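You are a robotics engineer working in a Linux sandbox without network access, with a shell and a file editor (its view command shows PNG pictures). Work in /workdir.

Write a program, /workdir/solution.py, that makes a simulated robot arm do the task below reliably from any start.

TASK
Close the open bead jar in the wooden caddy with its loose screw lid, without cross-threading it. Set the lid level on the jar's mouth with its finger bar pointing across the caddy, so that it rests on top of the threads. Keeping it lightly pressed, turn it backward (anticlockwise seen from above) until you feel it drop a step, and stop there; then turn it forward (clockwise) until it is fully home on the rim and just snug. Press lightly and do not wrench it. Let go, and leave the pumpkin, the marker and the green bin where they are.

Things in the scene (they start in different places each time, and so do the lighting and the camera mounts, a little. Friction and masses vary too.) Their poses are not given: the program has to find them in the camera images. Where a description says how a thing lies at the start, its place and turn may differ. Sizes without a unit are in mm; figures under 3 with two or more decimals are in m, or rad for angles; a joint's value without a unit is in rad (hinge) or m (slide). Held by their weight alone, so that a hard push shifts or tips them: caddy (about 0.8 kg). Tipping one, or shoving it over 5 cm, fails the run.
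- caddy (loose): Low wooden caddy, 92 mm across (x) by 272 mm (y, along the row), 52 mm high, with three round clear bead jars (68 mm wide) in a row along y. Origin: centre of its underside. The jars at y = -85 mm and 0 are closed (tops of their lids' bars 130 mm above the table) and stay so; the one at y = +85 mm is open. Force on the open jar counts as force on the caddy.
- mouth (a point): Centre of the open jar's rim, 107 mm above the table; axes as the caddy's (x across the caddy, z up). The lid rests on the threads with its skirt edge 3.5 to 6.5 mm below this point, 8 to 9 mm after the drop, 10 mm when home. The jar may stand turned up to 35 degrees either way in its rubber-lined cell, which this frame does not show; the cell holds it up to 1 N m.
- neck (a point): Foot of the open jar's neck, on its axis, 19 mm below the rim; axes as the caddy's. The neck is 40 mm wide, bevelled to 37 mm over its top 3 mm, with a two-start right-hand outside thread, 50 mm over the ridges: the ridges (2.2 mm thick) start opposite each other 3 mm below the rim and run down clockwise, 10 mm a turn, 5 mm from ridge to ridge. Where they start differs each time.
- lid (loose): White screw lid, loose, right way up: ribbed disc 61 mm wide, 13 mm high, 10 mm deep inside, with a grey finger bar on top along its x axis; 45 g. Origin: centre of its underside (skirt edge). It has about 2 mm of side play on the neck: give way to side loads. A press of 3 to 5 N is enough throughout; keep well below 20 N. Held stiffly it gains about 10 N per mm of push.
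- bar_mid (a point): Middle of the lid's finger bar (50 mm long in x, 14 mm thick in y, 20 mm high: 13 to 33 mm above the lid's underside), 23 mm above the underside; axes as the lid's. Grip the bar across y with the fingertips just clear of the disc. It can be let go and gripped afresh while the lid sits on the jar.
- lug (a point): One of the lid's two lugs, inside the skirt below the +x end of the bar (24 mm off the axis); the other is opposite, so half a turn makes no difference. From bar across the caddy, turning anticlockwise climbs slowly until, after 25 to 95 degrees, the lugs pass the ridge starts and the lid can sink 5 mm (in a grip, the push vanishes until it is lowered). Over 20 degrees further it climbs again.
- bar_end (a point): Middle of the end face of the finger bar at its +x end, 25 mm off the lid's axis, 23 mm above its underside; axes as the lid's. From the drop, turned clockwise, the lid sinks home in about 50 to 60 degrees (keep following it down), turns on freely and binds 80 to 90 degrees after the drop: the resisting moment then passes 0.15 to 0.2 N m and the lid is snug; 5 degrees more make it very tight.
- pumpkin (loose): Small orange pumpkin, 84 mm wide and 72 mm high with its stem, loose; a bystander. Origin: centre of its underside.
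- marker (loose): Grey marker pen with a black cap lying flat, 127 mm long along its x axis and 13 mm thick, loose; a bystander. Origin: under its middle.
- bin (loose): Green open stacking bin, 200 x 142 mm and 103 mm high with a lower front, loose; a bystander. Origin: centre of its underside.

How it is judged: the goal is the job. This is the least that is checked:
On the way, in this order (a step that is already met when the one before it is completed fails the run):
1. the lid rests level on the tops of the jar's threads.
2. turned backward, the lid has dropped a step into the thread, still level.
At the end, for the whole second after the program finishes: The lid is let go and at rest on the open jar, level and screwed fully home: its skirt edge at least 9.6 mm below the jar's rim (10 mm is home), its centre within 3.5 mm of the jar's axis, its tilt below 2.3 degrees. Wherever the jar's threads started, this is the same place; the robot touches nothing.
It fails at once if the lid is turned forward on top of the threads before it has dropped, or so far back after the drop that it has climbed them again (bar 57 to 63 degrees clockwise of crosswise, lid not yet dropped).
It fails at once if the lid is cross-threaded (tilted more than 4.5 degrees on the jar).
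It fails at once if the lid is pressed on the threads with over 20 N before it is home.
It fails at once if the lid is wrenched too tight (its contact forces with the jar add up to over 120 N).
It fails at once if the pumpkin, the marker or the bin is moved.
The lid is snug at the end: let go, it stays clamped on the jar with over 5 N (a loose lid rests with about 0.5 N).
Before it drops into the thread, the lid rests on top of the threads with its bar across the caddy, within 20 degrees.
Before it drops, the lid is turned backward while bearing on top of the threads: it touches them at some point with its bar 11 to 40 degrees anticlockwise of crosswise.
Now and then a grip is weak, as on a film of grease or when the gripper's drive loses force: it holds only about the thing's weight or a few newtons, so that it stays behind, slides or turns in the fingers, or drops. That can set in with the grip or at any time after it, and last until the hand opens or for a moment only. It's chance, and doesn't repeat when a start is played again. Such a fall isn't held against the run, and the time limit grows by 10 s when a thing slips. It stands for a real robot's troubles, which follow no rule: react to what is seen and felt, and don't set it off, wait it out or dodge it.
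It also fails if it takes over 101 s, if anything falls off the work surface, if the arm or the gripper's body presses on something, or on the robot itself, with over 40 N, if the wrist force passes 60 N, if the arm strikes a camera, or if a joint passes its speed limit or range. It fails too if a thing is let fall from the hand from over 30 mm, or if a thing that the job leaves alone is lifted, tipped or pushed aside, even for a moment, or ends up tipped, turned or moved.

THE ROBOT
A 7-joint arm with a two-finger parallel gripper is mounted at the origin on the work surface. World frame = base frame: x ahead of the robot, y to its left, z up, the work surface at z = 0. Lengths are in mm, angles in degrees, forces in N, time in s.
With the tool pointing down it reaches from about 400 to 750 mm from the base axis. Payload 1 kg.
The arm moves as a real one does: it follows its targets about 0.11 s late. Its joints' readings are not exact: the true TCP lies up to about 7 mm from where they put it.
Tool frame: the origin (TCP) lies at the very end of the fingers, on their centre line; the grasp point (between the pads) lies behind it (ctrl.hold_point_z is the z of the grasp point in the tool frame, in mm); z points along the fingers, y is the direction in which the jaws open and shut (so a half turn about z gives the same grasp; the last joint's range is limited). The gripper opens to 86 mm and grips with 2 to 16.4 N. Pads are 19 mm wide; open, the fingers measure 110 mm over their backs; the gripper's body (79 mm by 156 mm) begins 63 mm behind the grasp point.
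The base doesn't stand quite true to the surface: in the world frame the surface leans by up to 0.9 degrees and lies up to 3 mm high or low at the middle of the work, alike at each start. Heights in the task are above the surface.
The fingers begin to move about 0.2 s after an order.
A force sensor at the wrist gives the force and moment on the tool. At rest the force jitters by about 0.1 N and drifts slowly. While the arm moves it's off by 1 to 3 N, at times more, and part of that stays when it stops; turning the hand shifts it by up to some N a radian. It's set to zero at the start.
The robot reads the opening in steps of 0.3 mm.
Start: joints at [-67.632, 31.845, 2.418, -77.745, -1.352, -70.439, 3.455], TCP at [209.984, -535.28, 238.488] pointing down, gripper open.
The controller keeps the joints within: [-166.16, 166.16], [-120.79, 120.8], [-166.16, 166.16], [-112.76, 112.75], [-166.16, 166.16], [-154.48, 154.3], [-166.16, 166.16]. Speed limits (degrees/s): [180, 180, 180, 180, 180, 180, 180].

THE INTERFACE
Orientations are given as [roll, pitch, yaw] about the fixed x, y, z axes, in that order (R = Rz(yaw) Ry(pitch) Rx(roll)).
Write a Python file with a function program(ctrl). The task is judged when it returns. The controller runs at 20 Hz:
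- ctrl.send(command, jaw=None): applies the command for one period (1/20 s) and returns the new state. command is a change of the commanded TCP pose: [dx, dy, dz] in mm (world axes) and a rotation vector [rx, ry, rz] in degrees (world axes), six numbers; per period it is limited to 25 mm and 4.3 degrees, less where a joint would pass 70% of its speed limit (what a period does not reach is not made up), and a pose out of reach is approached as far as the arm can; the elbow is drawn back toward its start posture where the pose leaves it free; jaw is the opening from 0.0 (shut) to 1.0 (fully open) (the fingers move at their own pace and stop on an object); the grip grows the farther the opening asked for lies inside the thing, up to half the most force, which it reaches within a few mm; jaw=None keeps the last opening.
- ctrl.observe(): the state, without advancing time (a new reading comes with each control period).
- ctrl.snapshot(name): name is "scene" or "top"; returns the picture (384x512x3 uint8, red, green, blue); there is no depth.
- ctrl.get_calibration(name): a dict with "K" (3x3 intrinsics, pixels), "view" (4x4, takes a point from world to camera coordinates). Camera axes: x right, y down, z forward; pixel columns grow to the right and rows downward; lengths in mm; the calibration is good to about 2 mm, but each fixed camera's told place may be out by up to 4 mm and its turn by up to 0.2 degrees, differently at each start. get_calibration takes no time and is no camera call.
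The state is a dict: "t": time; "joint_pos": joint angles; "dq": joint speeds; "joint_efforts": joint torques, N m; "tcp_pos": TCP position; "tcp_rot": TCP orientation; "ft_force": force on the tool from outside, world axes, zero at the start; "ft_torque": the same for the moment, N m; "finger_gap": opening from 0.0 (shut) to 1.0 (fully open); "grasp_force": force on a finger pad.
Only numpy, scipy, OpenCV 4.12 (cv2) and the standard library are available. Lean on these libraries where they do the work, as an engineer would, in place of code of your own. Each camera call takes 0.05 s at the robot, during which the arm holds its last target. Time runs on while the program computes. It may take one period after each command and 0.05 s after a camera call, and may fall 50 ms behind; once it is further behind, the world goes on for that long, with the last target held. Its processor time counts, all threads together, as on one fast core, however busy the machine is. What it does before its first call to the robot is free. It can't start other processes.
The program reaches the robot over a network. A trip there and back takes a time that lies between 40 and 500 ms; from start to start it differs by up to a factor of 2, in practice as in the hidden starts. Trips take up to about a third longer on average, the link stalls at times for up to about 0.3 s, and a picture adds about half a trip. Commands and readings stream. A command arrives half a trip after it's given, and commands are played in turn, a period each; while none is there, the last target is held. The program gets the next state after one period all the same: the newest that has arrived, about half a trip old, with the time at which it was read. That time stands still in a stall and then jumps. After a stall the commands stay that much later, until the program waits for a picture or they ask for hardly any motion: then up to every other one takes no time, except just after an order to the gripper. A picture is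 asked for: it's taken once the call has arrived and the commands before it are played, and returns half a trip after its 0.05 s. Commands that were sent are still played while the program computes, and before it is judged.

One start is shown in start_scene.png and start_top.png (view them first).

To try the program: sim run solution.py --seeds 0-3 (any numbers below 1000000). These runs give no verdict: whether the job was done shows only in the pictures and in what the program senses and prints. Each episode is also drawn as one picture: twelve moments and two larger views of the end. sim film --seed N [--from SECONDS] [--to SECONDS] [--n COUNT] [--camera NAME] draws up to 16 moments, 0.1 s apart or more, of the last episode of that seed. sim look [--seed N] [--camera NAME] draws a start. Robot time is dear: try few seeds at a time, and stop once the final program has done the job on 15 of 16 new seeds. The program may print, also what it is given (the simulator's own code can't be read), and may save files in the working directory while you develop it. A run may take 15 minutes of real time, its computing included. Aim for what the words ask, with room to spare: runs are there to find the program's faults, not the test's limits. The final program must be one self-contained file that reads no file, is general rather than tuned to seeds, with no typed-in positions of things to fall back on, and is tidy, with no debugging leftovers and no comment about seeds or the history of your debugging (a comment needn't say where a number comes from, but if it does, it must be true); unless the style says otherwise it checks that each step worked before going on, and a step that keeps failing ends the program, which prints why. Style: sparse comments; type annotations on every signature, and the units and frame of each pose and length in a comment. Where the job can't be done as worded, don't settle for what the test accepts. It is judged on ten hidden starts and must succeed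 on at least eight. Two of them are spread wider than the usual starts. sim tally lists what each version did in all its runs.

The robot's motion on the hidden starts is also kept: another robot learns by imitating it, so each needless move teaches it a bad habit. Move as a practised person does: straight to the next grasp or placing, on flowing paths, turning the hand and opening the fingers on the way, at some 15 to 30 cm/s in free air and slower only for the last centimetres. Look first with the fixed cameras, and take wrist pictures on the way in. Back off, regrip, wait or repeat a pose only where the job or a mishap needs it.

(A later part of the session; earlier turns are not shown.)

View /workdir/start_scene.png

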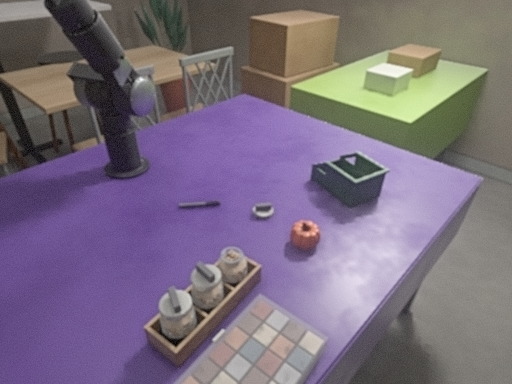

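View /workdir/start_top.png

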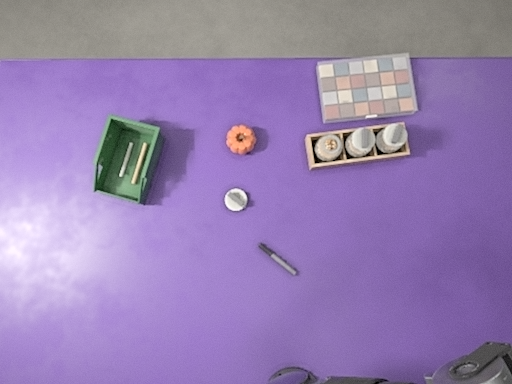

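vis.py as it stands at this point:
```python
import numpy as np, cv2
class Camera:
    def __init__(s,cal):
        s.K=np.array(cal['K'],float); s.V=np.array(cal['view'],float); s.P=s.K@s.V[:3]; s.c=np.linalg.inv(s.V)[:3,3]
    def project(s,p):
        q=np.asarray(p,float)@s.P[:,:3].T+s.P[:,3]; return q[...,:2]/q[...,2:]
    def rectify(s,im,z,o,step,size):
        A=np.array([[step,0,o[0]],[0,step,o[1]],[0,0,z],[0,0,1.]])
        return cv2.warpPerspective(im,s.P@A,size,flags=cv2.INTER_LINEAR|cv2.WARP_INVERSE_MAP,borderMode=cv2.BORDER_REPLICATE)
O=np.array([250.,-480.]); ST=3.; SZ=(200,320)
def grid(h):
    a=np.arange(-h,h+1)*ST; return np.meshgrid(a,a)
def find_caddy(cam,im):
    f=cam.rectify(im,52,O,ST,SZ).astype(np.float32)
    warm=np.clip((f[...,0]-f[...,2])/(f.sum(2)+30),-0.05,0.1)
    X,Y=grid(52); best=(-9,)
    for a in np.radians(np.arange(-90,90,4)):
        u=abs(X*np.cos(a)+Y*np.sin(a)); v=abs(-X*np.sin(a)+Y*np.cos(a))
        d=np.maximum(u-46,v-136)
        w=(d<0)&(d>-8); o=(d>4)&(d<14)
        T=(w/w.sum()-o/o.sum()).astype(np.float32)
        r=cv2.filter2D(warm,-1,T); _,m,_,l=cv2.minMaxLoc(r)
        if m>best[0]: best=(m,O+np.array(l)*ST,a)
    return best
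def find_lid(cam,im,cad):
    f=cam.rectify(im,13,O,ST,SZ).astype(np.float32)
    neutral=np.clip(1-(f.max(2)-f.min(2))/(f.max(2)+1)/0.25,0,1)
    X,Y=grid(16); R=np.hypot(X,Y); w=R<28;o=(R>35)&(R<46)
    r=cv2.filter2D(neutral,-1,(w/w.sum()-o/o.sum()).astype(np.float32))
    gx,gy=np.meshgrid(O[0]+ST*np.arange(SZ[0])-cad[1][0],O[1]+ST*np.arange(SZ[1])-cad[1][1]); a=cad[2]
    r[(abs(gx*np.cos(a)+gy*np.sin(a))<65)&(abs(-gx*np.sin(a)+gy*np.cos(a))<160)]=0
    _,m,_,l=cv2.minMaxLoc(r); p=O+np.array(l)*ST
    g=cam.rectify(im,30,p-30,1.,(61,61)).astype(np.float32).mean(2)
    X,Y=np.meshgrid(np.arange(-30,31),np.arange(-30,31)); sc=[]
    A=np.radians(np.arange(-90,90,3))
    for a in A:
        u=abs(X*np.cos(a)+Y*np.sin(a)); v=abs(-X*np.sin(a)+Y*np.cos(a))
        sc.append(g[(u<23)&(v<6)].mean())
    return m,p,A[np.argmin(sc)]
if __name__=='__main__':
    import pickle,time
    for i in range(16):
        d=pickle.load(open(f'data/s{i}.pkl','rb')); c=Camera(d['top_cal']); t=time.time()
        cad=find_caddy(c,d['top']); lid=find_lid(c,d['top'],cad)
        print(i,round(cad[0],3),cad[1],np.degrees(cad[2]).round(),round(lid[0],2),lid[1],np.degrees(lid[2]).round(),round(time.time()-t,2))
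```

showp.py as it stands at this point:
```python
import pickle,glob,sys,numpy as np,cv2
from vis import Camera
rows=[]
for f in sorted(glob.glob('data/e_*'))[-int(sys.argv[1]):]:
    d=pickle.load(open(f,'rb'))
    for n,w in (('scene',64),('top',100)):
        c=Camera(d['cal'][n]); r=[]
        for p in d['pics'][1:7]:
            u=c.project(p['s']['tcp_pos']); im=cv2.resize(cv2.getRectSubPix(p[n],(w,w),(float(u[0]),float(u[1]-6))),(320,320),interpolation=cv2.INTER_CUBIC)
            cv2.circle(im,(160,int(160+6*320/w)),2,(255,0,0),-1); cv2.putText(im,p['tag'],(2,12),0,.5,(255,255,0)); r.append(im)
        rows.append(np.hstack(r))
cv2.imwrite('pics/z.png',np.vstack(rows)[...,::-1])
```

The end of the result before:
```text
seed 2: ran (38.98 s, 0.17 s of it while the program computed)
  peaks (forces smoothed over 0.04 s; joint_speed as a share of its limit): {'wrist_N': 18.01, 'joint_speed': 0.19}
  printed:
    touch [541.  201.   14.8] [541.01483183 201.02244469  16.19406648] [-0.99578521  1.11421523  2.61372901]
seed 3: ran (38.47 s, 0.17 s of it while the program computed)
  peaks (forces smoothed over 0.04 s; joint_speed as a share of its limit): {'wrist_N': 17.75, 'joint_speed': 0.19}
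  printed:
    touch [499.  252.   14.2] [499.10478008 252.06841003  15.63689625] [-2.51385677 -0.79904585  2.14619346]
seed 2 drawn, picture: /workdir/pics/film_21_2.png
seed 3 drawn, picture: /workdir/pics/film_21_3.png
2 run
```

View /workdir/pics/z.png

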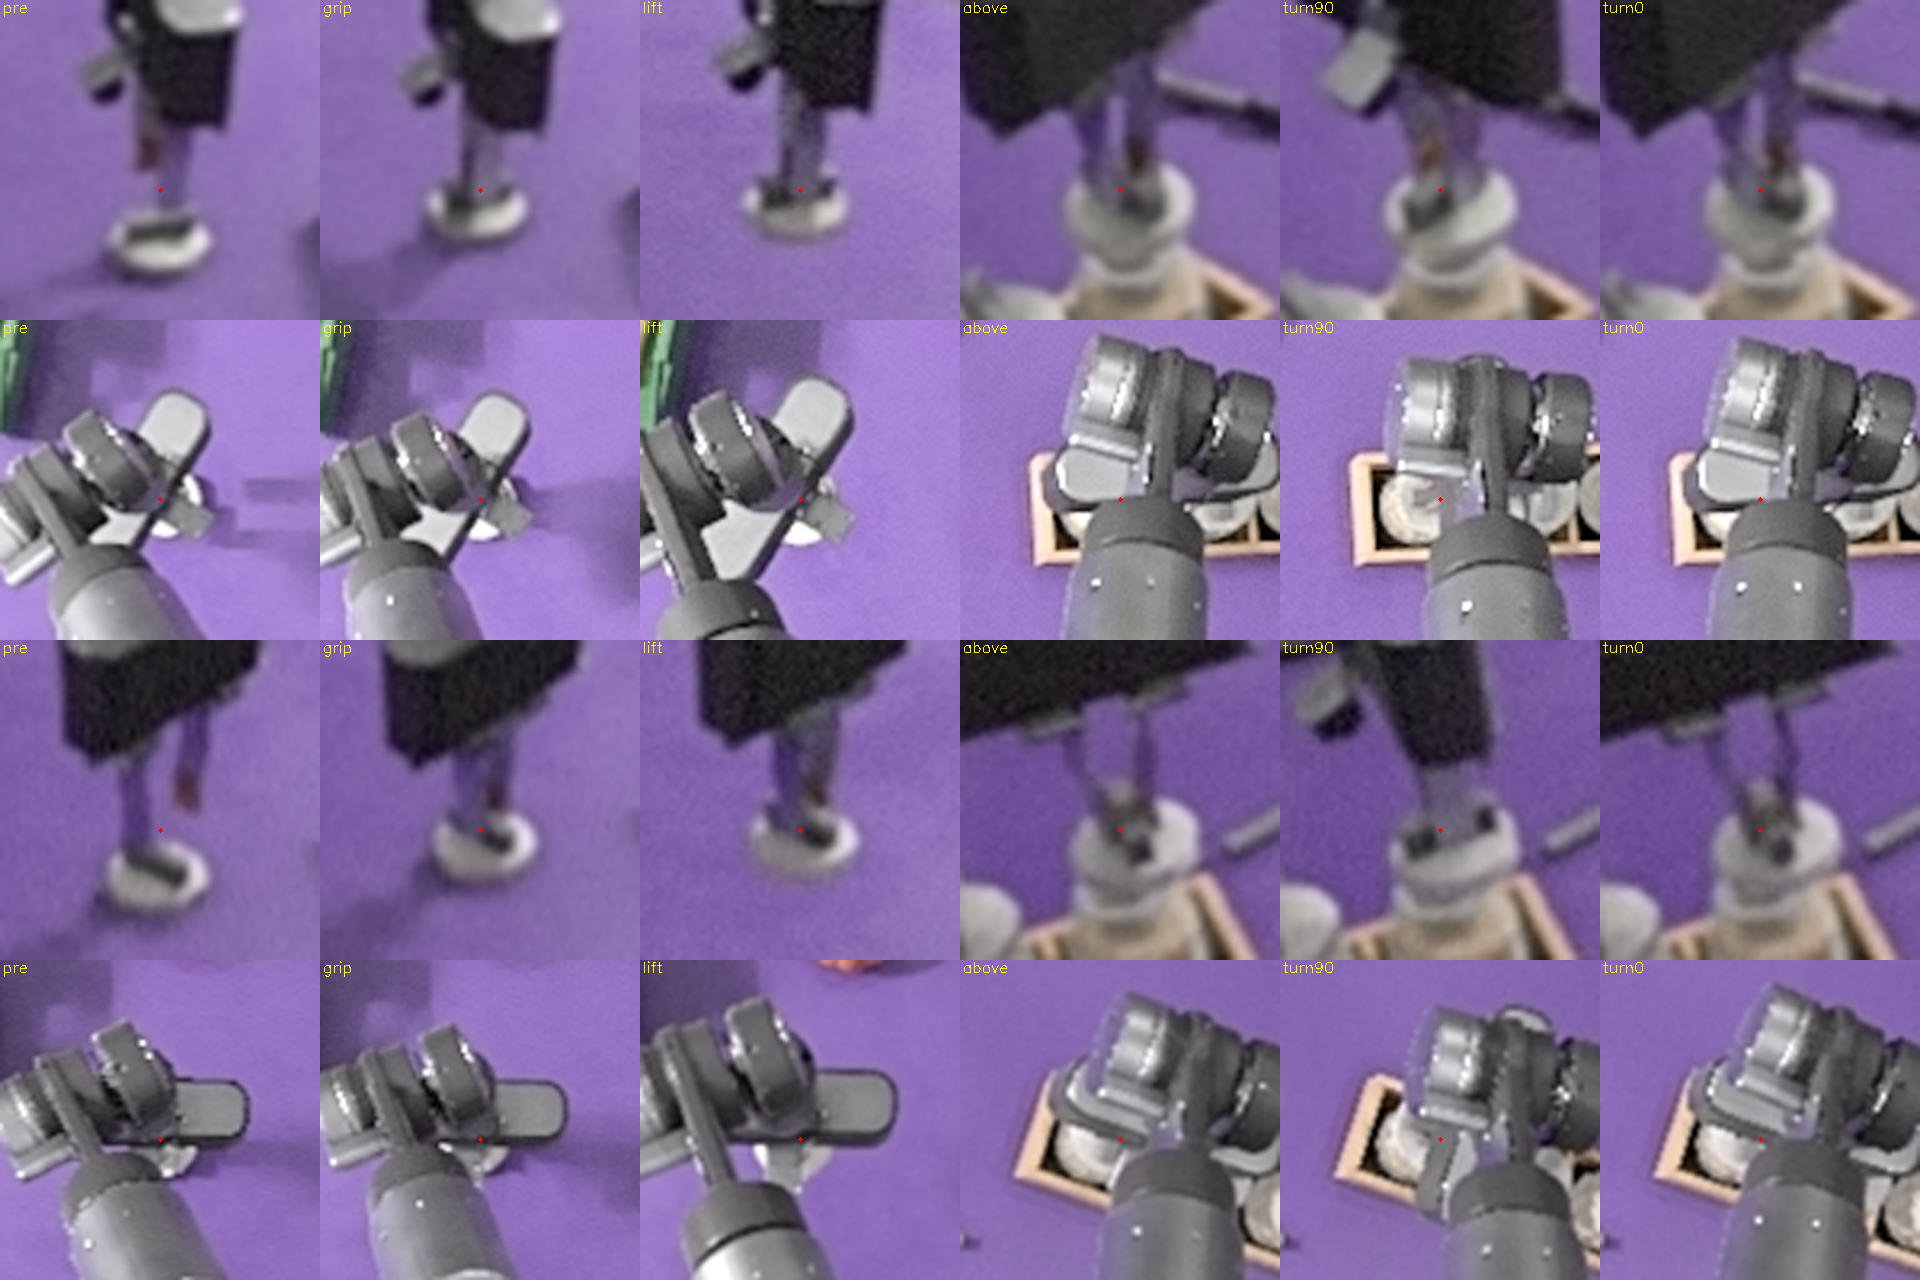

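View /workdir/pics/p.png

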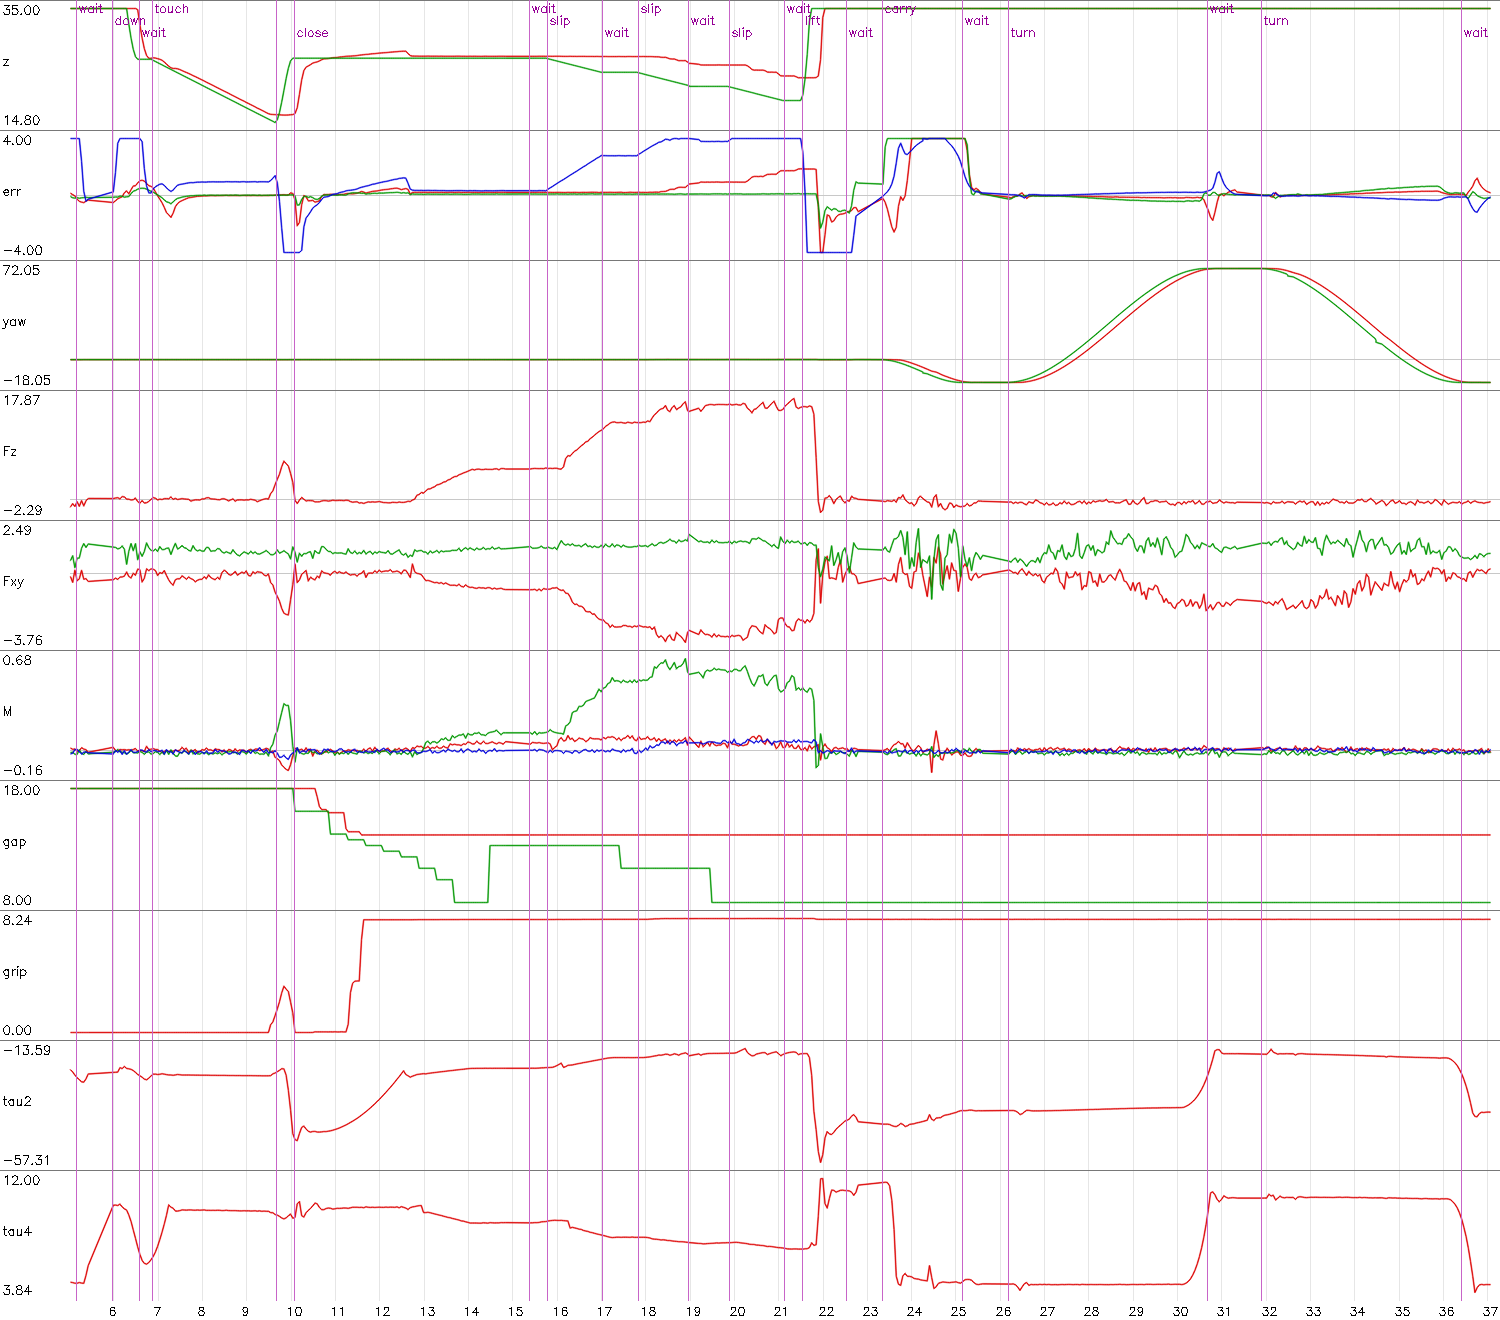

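```bash
cd /workdir; cat > fit.py <<'E'
import numpy as np, cv2
from vis import *
SS=4
def rect(hx,hy,cy=0.): return np.array([[hx,cy+hy],[-hx,cy+hy],[-hx,cy-hy],[hx,cy-hy]],float)
def circle(r,cy=0.,n=24):
    a=np.arange(n)*2*np.pi/n; return np.c_[r*np.cos(a),cy+r*np.sin(a)]
def place(o,pose):
    c,s=np.cos(pose[3]),np.sin(pose[3]); return o@np.array([[c,s],[-s,c]])+pose[:2]
def flat(o,z,pose): return np.c_[place(o,pose),np.full(len(o),z+pose[2])]
def prism(cam,name,o,z0,z1,pose,top=None):
    lo,hi=flat(o,z0,pose),flat(o if top is None else top,z1,pose); n=len(o); j=np.roll(np.arange(n),-1)
    nrm=np.cross(lo[j]-lo,hi-lo); vis=((cam.c-lo)*nrm).sum(1)>0; Q=np.stack([lo,lo[j],hi[j],hi],1)
    return [(f'{name}{i*min(n,8)//n}',Q[i]) for i in np.flatnonzero(vis)]+[(name,hi)]
def lid_faces(cam,pose,name='lid',R=30.5):
    return prism(cam,name,circle(R),0,13,pose)+prism(cam,name+'bar',rect(25,7),13,33,pose)
G=dict(wall=7.,div=5.,sh=78.,hx=46.,hy=136.,h=52.,neck=24.,R=30.5,jr=34.,zr=107.,zl=97.)
def caddy_faces(cam,p,G=G):
    pose=p[:4]; w=G['wall']; hx,hy,h=G['hx'],G['hy'],G['h']
    F=prism(cam,'wood',rect(hx,hy),0,h,pose); cells=[(-hy+w,-42.5-G['div']/2),(-42.5+G['div']/2,42.5-G['div']/2),(42.5+G['div']/2,hy-w)]
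    F+=[('cell',flat(rect(hx-w,(b-a)/2,(a+b)/2),h,pose)) for a,b in cells]
    for k in sorted(range(3),key=lambda k:-np.linalg.norm(place(np.array([0,85.*(k-1)]),pose)-cam.c[:2])):
        y=85.*(k-1); F+=prism(cam,'jar',circle(G['jr'],y),h,G['sh'],pose)+prism(cam,'sh',circle(G['jr'],y),G['sh'],88,pose,circle(22,y))
        if k==2: F+=prism(cam,'neck',circle(G['neck'],y),88,104,pose)+[('rim',flat(circle(19,y),G['zr'],pose)),('beads',flat(circle(15,y),G['zr'],pose))]
        else: F+=lid_faces(cam,np.r_[place(np.array([0,y]),pose),pose[2]+G['zl'],p[4+k]],f'l{k}',G['R'])
    return F
def fit(cam,im,model,p,steps,bg=None,hide=None,iters=8,blur=.8,dbg=None,hp=2.):
    p=np.array(p,float); uv=cam.project(np.vstack([f for _,f in model(p)])); lo=np.floor(uv.min(0)-7).astype(int); sz=np.ceil(uv.max(0)+8).astype(int)-lo
    crop=lambda a:cv2.getRectSubPix(a,tuple(map(int,sz)),tuple(lo+(sz-1)/2)).astype(np.float32)
    band=lambda a:a-cv2.GaussianBlur(a,(0,0),hp)
    I=crop(im); B=None if bg is None else crop(bg); ids={}
    def labels(F):
        L=np.zeros((sz[1]*SS,sz[0]*SS),np.uint8)
        for n,f in F: cv2.fillConvexPoly(L,np.round(((cam.project(f)-lo+.5)*SS-.5)*16).astype(np.int32),ids.setdefault(n,len(ids)+1),cv2.LINE_8,4)
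        return L
    small=lambda a:cv2.GaussianBlur(cv2.resize(a,tuple(map(int,sz)),interpolation=cv2.INTER_AREA).astype(np.float32),(0,0),blur)
    keep=np.ones(I.shape[:2],np.float32) if hide is None else (small(np.uint8(labels(hide)>0)*255)<25).astype(np.float32)
    W=keep.copy(); T=band(I)
    for it in range(iters):
        L=labels(model(p)); used=np.flatnonzero(np.bincount(L.ravel()))
        C=np.stack([small(cv2.compare(L,int(k),cv2.CMP_EQ))/255 for k in used],-1)
        near=cv2.dilate(np.uint8(C[...,0]<.9),np.ones((5,5)))*keep
        base=(C[...,:1]*(B-B.mean((0,1))) if B is not None else np.zeros_like(I))
        A=band(C).reshape(-1,len(used)); w=(W*near).reshape(-1,1); A0=C.reshape(-1,len(used))
        col=np.linalg.solve(A.T@(A*w)+.01*A0.T@(A0*w)+1e-4*np.eye(len(used)),A.T@(w*(T-band(base)).reshape(-1,3))+.01*A0.T@(w*(I-base).reshape(-1,3)))
        lut=np.full((256,1,3),128,np.float32); lut[used,0]=col
        def render(q):
            L=labels(model(q)); a=small(cv2.LUT(cv2.merge([L,L,L]),lut))
            if B is not None: a+=small(np.float32(L==0))[...,None]*(B-B.mean((0,1)))
            return a
        M=(C@col+base).astype(np.float32); r=T-band(M); e=np.linalg.norm(r,axis=2); W=1/(1+(e/20)**2); w=np.repeat((W*near).ravel(),3)
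        J=np.stack([band(render(p+s)-render(p-s)).ravel()/2 for s in steps],1)
        d=np.linalg.solve(J.T@(J*w[:,None])+1e-3*np.eye(len(steps)),J.T@(w*r.ravel())); p+=np.clip(d*1.3,-3,3)@steps
        if abs(d).max()<.03: break
    if dbg is not None: dbg.append(np.vstack([I,M,128+2*r*near[...,None]]).clip(0,255).astype(np.uint8))
    return p,1-(near*e**2).sum()/(near*(T**2).sum(2)).sum(),it
def sheet(path,ims,cols,s):
    h=max(i.shape[0] for i in ims);w=max(i.shape[1] for i in ims); ims=[np.pad(i,((0,h-i.shape[0]),(0,w-i.shape[1]),(0,0))) for i in ims]
    while len(ims)%cols: ims.append(ims[0]*0)
    cv2.imwrite(path,cv2.resize(np.vstack([np.hstack(ims[i:i+cols]) for i in range(0,len(ims),cols)]),None,fx=s,fy=s,interpolation=cv2.INTER_CUBIC)[...,::-1])
def bar_yaw(cam,im,p,z):
    g=cam.rectify(im,z,p-30,1.,(61,61)).astype(np.float32).mean(2); X,Y=np.meshgrid(np.arange(-30,31),np.arange(-30,31)); A=np.radians(np.arange(-90,90,5))
    return A[np.argmin([g[(abs(X*np.cos(a)+Y*np.sin(a))<23)&(abs(-X*np.sin(a)+Y*np.cos(a))<6)].mean() for a in A])]
def survey(d,D1=None,D2=None):
    top,sc=Camera(d['top_cal']),Camera(d['scene_cal']); cad=find_caddy(top,d['top']); _,lp,la=find_lid(top,d['top'],cad)
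    p=np.r_[cad[1],0,cad[2]]; p=np.r_[p,[bar_yaw(top,d['top'],place(np.array([0,y]),p),127) for y in (-85,0)]]
    S=np.diag([1,1,1,.01,.05,.05]); out={}
    out['ct']=fit(top,d['top'],lambda q:caddy_faces(top,q),p,S[[0,1,3,4,5]],dbg=D1,blur=.5)
    out['cs']=fit(sc,d['scene'],lambda q:caddy_faces(sc,q),out['ct'][0],S[[0,1,3]],dbg=D1,iters=14)
    S=np.diag([1,1,1,.05])
    out['lt']=fit(top,d['top'],lambda q:lid_faces(top,q),np.r_[lp,0,la],S[[0,1,3]],dbg=D2,blur=.5)
    out['ls']=fit(sc,d['scene'],lambda q:lid_faces(sc,q),out['lt'][0]+(out['cs'][0]-out['ct'][0])[:4],S[[0,1,3]],dbg=D2,iters=14)
    return out
if __name__=='__main__':
    import pickle,time
    np.set_printoptions(precision=2,suppress=True,linewidth=220); D1=[];D2=[];O_=[]
    for i in range(16):
        d=pickle.load(open(f'data/s{i}.pkl','rb')); t=time.time(); o=survey(d,D1,D2); O_.append(o); k=np.array([1,1,57.3])
        print(i,o['ct'][0][[0,1,3]]*k,(o['cs'][0]-o['ct'][0])[[0,1,3]]*k,o['lt'][0][[0,1,3]]*k,(o['ls'][0]-o['lt'][0])[[0,1,3]]*k,np.array([o[n][1] for n in o]),[o[n][2] for n in o],round(time.time()-t,2))
    sheet('pics/z.png',D1[:4],4,4); sheet('pics/z2.png',D2,16,3); pickle.dump(O_,open('data/fits.pk','wb'))
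E
export OMP_NUM_THREADS=1 OPENBLAS_NUM_THREADS=1; python3 fit.py
```

View /workdir/pics/z.png

View /workdir/pics/z2.png

```text
0 [ 611.21 -130.46  -22.16] [ 0.1   5.24 -0.17] [545.63 324.68  45.49] [-3.61  9.39 -6.77] [0.59 0.22 0.75 0.3 ] [7, 13, 7, 13] 1.54
1 [466.3   33.92  20.72] [ 4.78 -8.19 -0.27] [556.79 246.57 -63.19] [  2.86  -7.34 -11.42] [0.63 0.66 0.72 0.64] [7, 10, 7, 13] 1.19
2 [ 436.17 -234.71  -18.7 ] [-4.82  1.55  0.03] [543.18 200.49  -4.32] [-3.46  2.88 12.21] [0.59 0.58 0.75 0.76] [7, 6, 7, 13] 1.07
3 [ 558.22 -204.28    3.87] [-1.17  3.47 -0.17] [500.53 251.92  58.42] [ 0.88 -2.54  1.49] [0.58 0.62 0.73 0.75] [7, 6, 7, 13] 1.03
4 [ 523.98 -133.26  -19.33] [-2.2   2.59  0.3 ] [497.21 336.1   21.8 ] [-1.07  4.12 -4.45] [0.63 0.63 0.77 0.73] [7, 4, 7, 6] 0.95
5 [462.85 -51.86  -9.92] [ 0.22 -1.39  0.07] [434.44 274.97  69.7 ] [ 0.47 -3.24  4.68] [0.62 0.61 0.75 0.72] [7, 5, 7, 10] 0.94
6 [ 466.27 -175.     -5.63] [ 0.27  2.79 -0.09] [540.74 115.24 -27.94] [ 1.08  1.77 -6.52] [0.66 0.6  0.79 0.71] [7, 5, 4, 13] 1.0
7 [564.81 -94.41 -12.52] [-2.11  3.86 -0.1 ] [554.26 229.92 -76.04] [0.84 1.03 6.36] [0.62 0.64 0.81 0.74] [7, 6, 7, 13] 1.08
8 [520.49 -57.13  13.17] [ 5.67  0.4  -0.13] [476.39 156.15 -34.47] [ 8.03 -3.5   1.83] [0.62 0.58 0.74 0.53] [7, 9, 7, 13] 1.12
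9 [ 492.51 -194.53   12.7 ] [-8.33  0.69  0.01] [625.3  248.8   70.41] [-9.77  2.94  6.31] [0.59 0.54 0.81 0.7 ] [7, 11, 7, 13] 1.33
10 [ 554.94 -132.4   -16.27] [0.83 4.08 0.28] [425.56 160.57  21.37] [4.33 2.7  0.77] [0.64 0.63 0.77 0.81] [7, 6, 7, 13] 1.1
11 [ 419.06 -148.23  -21.53] [ 2.11 -1.92  0.01] [503.17 210.87  40.33] [ 1.95 -3.06 -4.33] [0.63 0.64 0.77 0.72] [7, 6, 7, 13] 1.08
12 [457.41 -13.33 -14.83] [ 5.19 -5.05  0.11] [517.83 302.28  41.58] [ 4.75 -7.98 -0.03] [0.64 0.55 0.78 0.76] [7, 11, 7, 13] 1.27
13 [ 496.28 -162.35  -10.89] [-4.53 -0.53 -0.15] [462.82 229.47  65.12] [-2.8  -4.74  5.26] [0.63 0.58 0.85 0.76] [7, 8, 7, 13] 1.16
14 [ 497.16 -260.66   16.61] [ 0.17 -6.43  0.02] [406.17 141.82 -55.12] [ 1.29 -1.18 -1.69] [0.28 0.6  0.75 0.79] [7, 9, 7, 13] 1.25
15 [507.44 -27.37 -20.96] [ 1.14 -2.22  0.21] [536.83 185.58  19.13] [ 3.06 -2.56 -2.09] [0.66 0.56 0.82 0.71] [7, 7, 7, 11] 1.11
```

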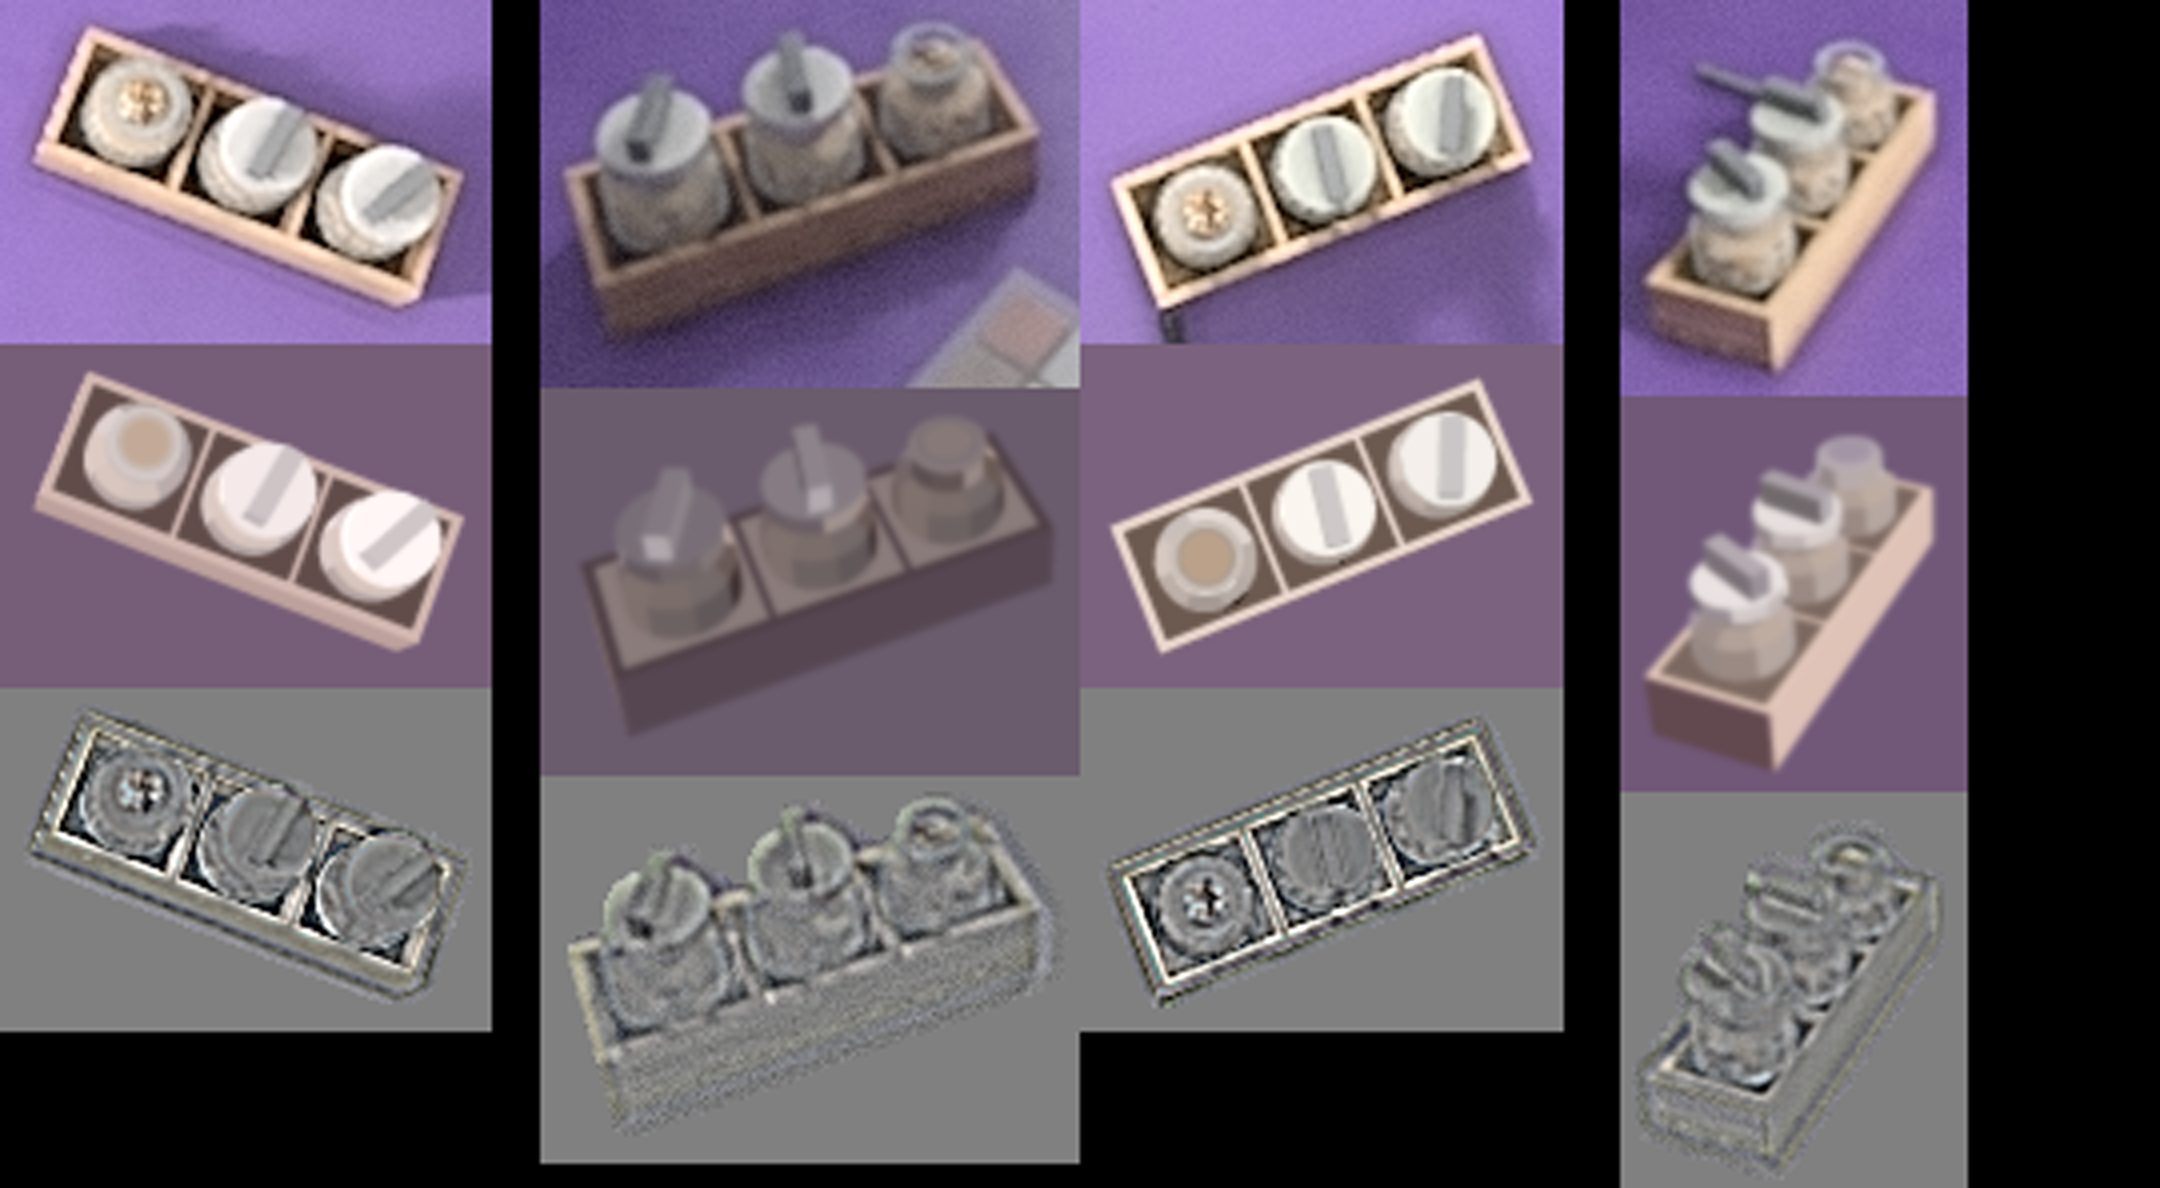

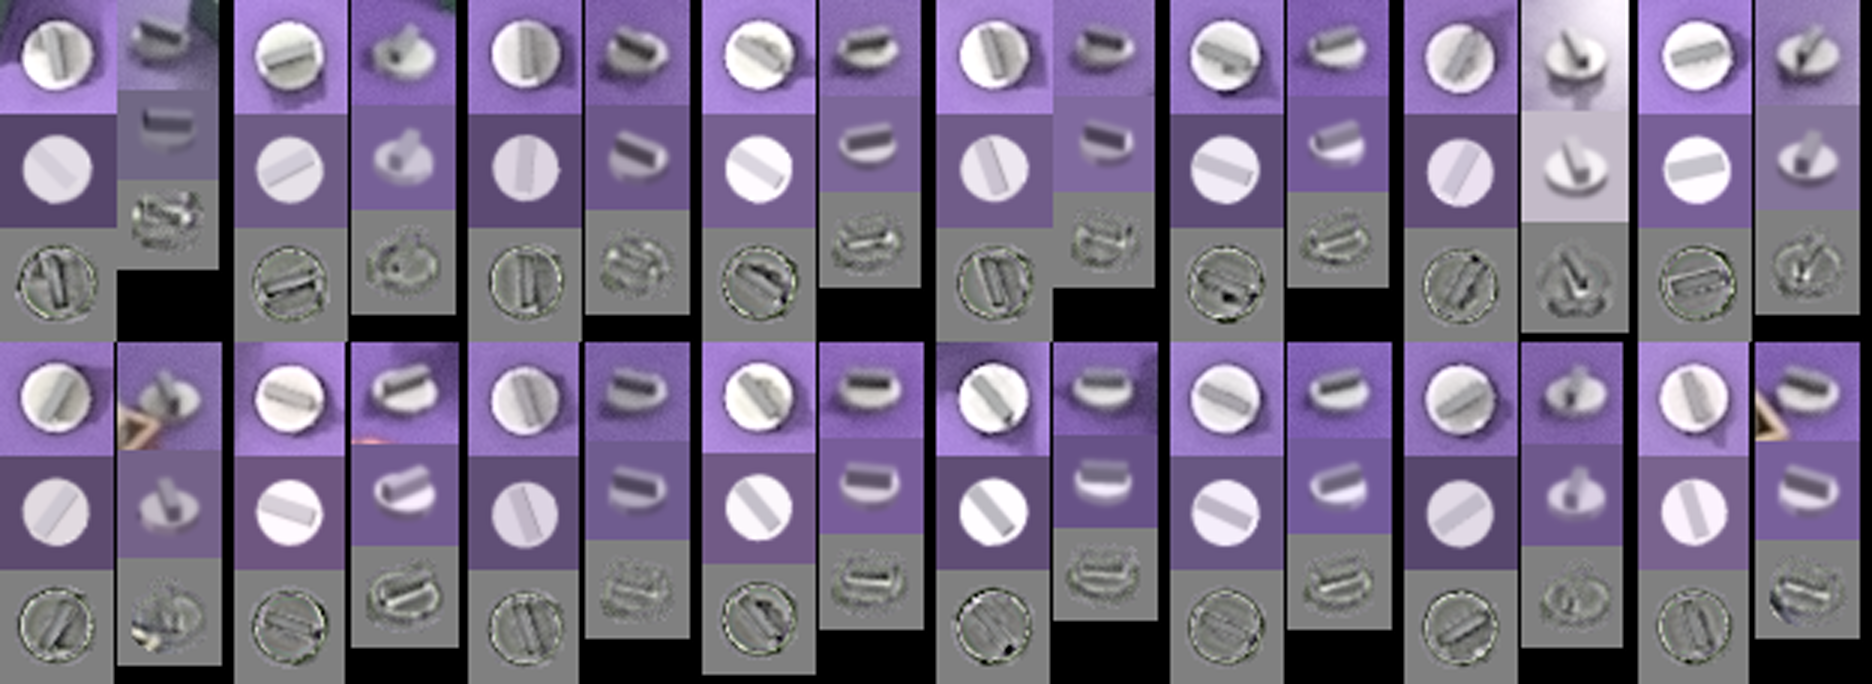

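```bash
cd /workdir; cat > tune.py <<'E'
import pickle,numpy as np,cv2
from fit import *
from scipy.optimize import minimize
np.set_printoptions(precision=2,suppress=True,linewidth=220)
F=pickle.load(open('data/fits.pk','rb')); seeds=[1,2,3,4,6,9,10,12]
D={i:pickle.load(open(f'data/s{i}.pkl','rb')) for i in seeds}
def prep(n,i,G,dp=np.zeros(6)):
    cam=Camera(D[i][n+'_cal']); p=F[i]['c'+n[0]][0]; uv=cam.project(np.vstack([f for _,f in caddy_faces(cam,p)])); lo=np.floor(uv.min(0)-7).astype(int); sz=np.ceil(uv.max(0)+8).astype(int)-lo
    I=cv2.cvtColor(D[i][n],cv2.COLOR_RGB2YCrCb)[lo[1]:lo[1]+sz[1],lo[0]:lo[0]+sz[0]].astype(np.float32); ids={}
    L=np.zeros((sz[1]*SS,sz[0]*SS),np.uint8)
    for m,f in caddy_faces(cam,p+dp,G): cv2.fillConvexPoly(L,np.round(((cam.project(f)-lo+.5)*SS-.5)*16).astype(np.int32),ids.setdefault(m,len(ids)+1),cv2.LINE_8,4)
    return I,np.stack([cv2.resize(cv2.compare(L,int(k),0),tuple(map(int,sz)),interpolation=cv2.INTER_AREA) for k in np.flatnonzero(np.bincount(L.ravel()))],-1).astype(np.float32)/255
gb=lambda a,s:cv2.GaussianBlur(a,(0,0),max(s,.05))
def cost(I,C,s,a,ch):
    B=gb(C,s); B=B+a*(B-gb(B,1.2)); A=(B-gb(B,3)).reshape(-1,C.shape[2])[:,1:]; T=(I-gb(I,3)).reshape(-1,3)[:,ch]
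    r=T-A@np.linalg.solve(A.T@A+1e-3*np.eye(A.shape[1]),A.T@T); return (r**2).sum(),(T**2).sum()
psf={}
for n in ('top','scene'):
    P=[prep(n,i,G) for i in seeds]
    for ch in ([0],[1,2]):
        f=lambda x:np.mean([np.divide(*cost(*p,x[0],x[1],ch)) for p in P]); r=minimize(f,[.8,.5],method='Nelder-Mead',options=dict(xatol=.02,fatol=1e-4)); print(n,ch,r.x,r.fun,[round(f([s,0]),3) for s in (.4,.7,1,1.3,1.6)]); psf[n,ch[0]]=r.x
for k in G:
    out=[]
    for n in ('top','scene'):
        out.append(np.array([np.mean([np.divide(*cost(*prep(n,i,dict(G,**{k:G[k]+d})),*psf[n,0],[0])) for i in seeds])*100 for d in (-3,-2,-1,0,1,2,3)]))
    print(k,G[k],*out)
E
export OMP_NUM_THREADS=1 OPENBLAS_NUM_THREADS=1; python3 tune.py
```

```text
top [0] [1.28 3.33] 0.25215450142773876 [np.float64(0.332), np.float64(0.27), np.float64(0.264), np.float64(0.293), np.float64(0.35)]
top [1, 2] [ 1.98 -0.34] 0.13262902399771576 [np.float64(0.436), np.float64(0.328), np.float64(0.255), np.float64(0.197), np.float64(0.156)]
scene [0] [1.45 2.71] 0.34201364904459713 [np.float64(0.455), np.float64(0.374), np.float64(0.348), np.float64(0.356), np.float64(0.39)]
scene [1, 2] [ 2.11 -0.42] 0.21850451465434712 [np.float64(0.545), np.float64(0.437), np.float64(0.362), np.float64(0.3), np.float64(0.255)]
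wall 7.0 [36.35 33.06 29.12 25.22 22.52 21.95 24.43] [42.26 39.43 36.57 34.2  32.55 32.35 33.71]
div 5.0 [29.74 27.65 26.17 25.22 24.85 24.76 24.82] [36.35 35.05 34.46 34.2  34.34 34.62 34.96]
sh 78.0 [25.11 25.15 25.18 25.22 25.27 25.29 25.33] [33.89 33.92 34.03 34.2  34.43 34.67 34.96]
hx 46.0 [30.71 25.33 23.11 25.22 31.79 40.8  51.13] [35.97 33.54 32.88 34.2  37.47 41.94 47.63]
hy 136.0 [25.76 24.13 23.9  25.22 27.74 31.12 34.69] [37.66 35.01 33.68 34.2  36.34 40.14 44.51]
h 52.0 [24.83 24.7  24.79 25.22 25.86 26.61 27.68] [43.53 38.45 35.23 34.2  35.23 38.53 43.2 ]
neck 24.0 [25.2  25.25 25.24 25.22 25.19 25.12 25.03] [34.69 34.76 34.45 34.2  34.06 34.03 34.1 ]
R 30.5 [27.45 26.74 25.92 25.22 25.1  25.84 27.05] [39.56 37.39 35.44 34.2  34.05 35.03 36.71]
jr 34.0 [31.38 28.39 26.12 25.22 25.88 27.73 29.97] [37.8  36.36 35.16 34.2  33.57 33.35 33.48]
zr 107.0 [25.19 25.2  25.21 25.22 25.22 25.22 25.23] [34.06 34.1  34.15 34.2  34.25 34.28 34.31]
zl 97.0 [25.8  25.59 25.38 25.22 25.07 24.97 24.92] [37.67 36.22 34.96 34.2  34.08 34.63 35.57]
```

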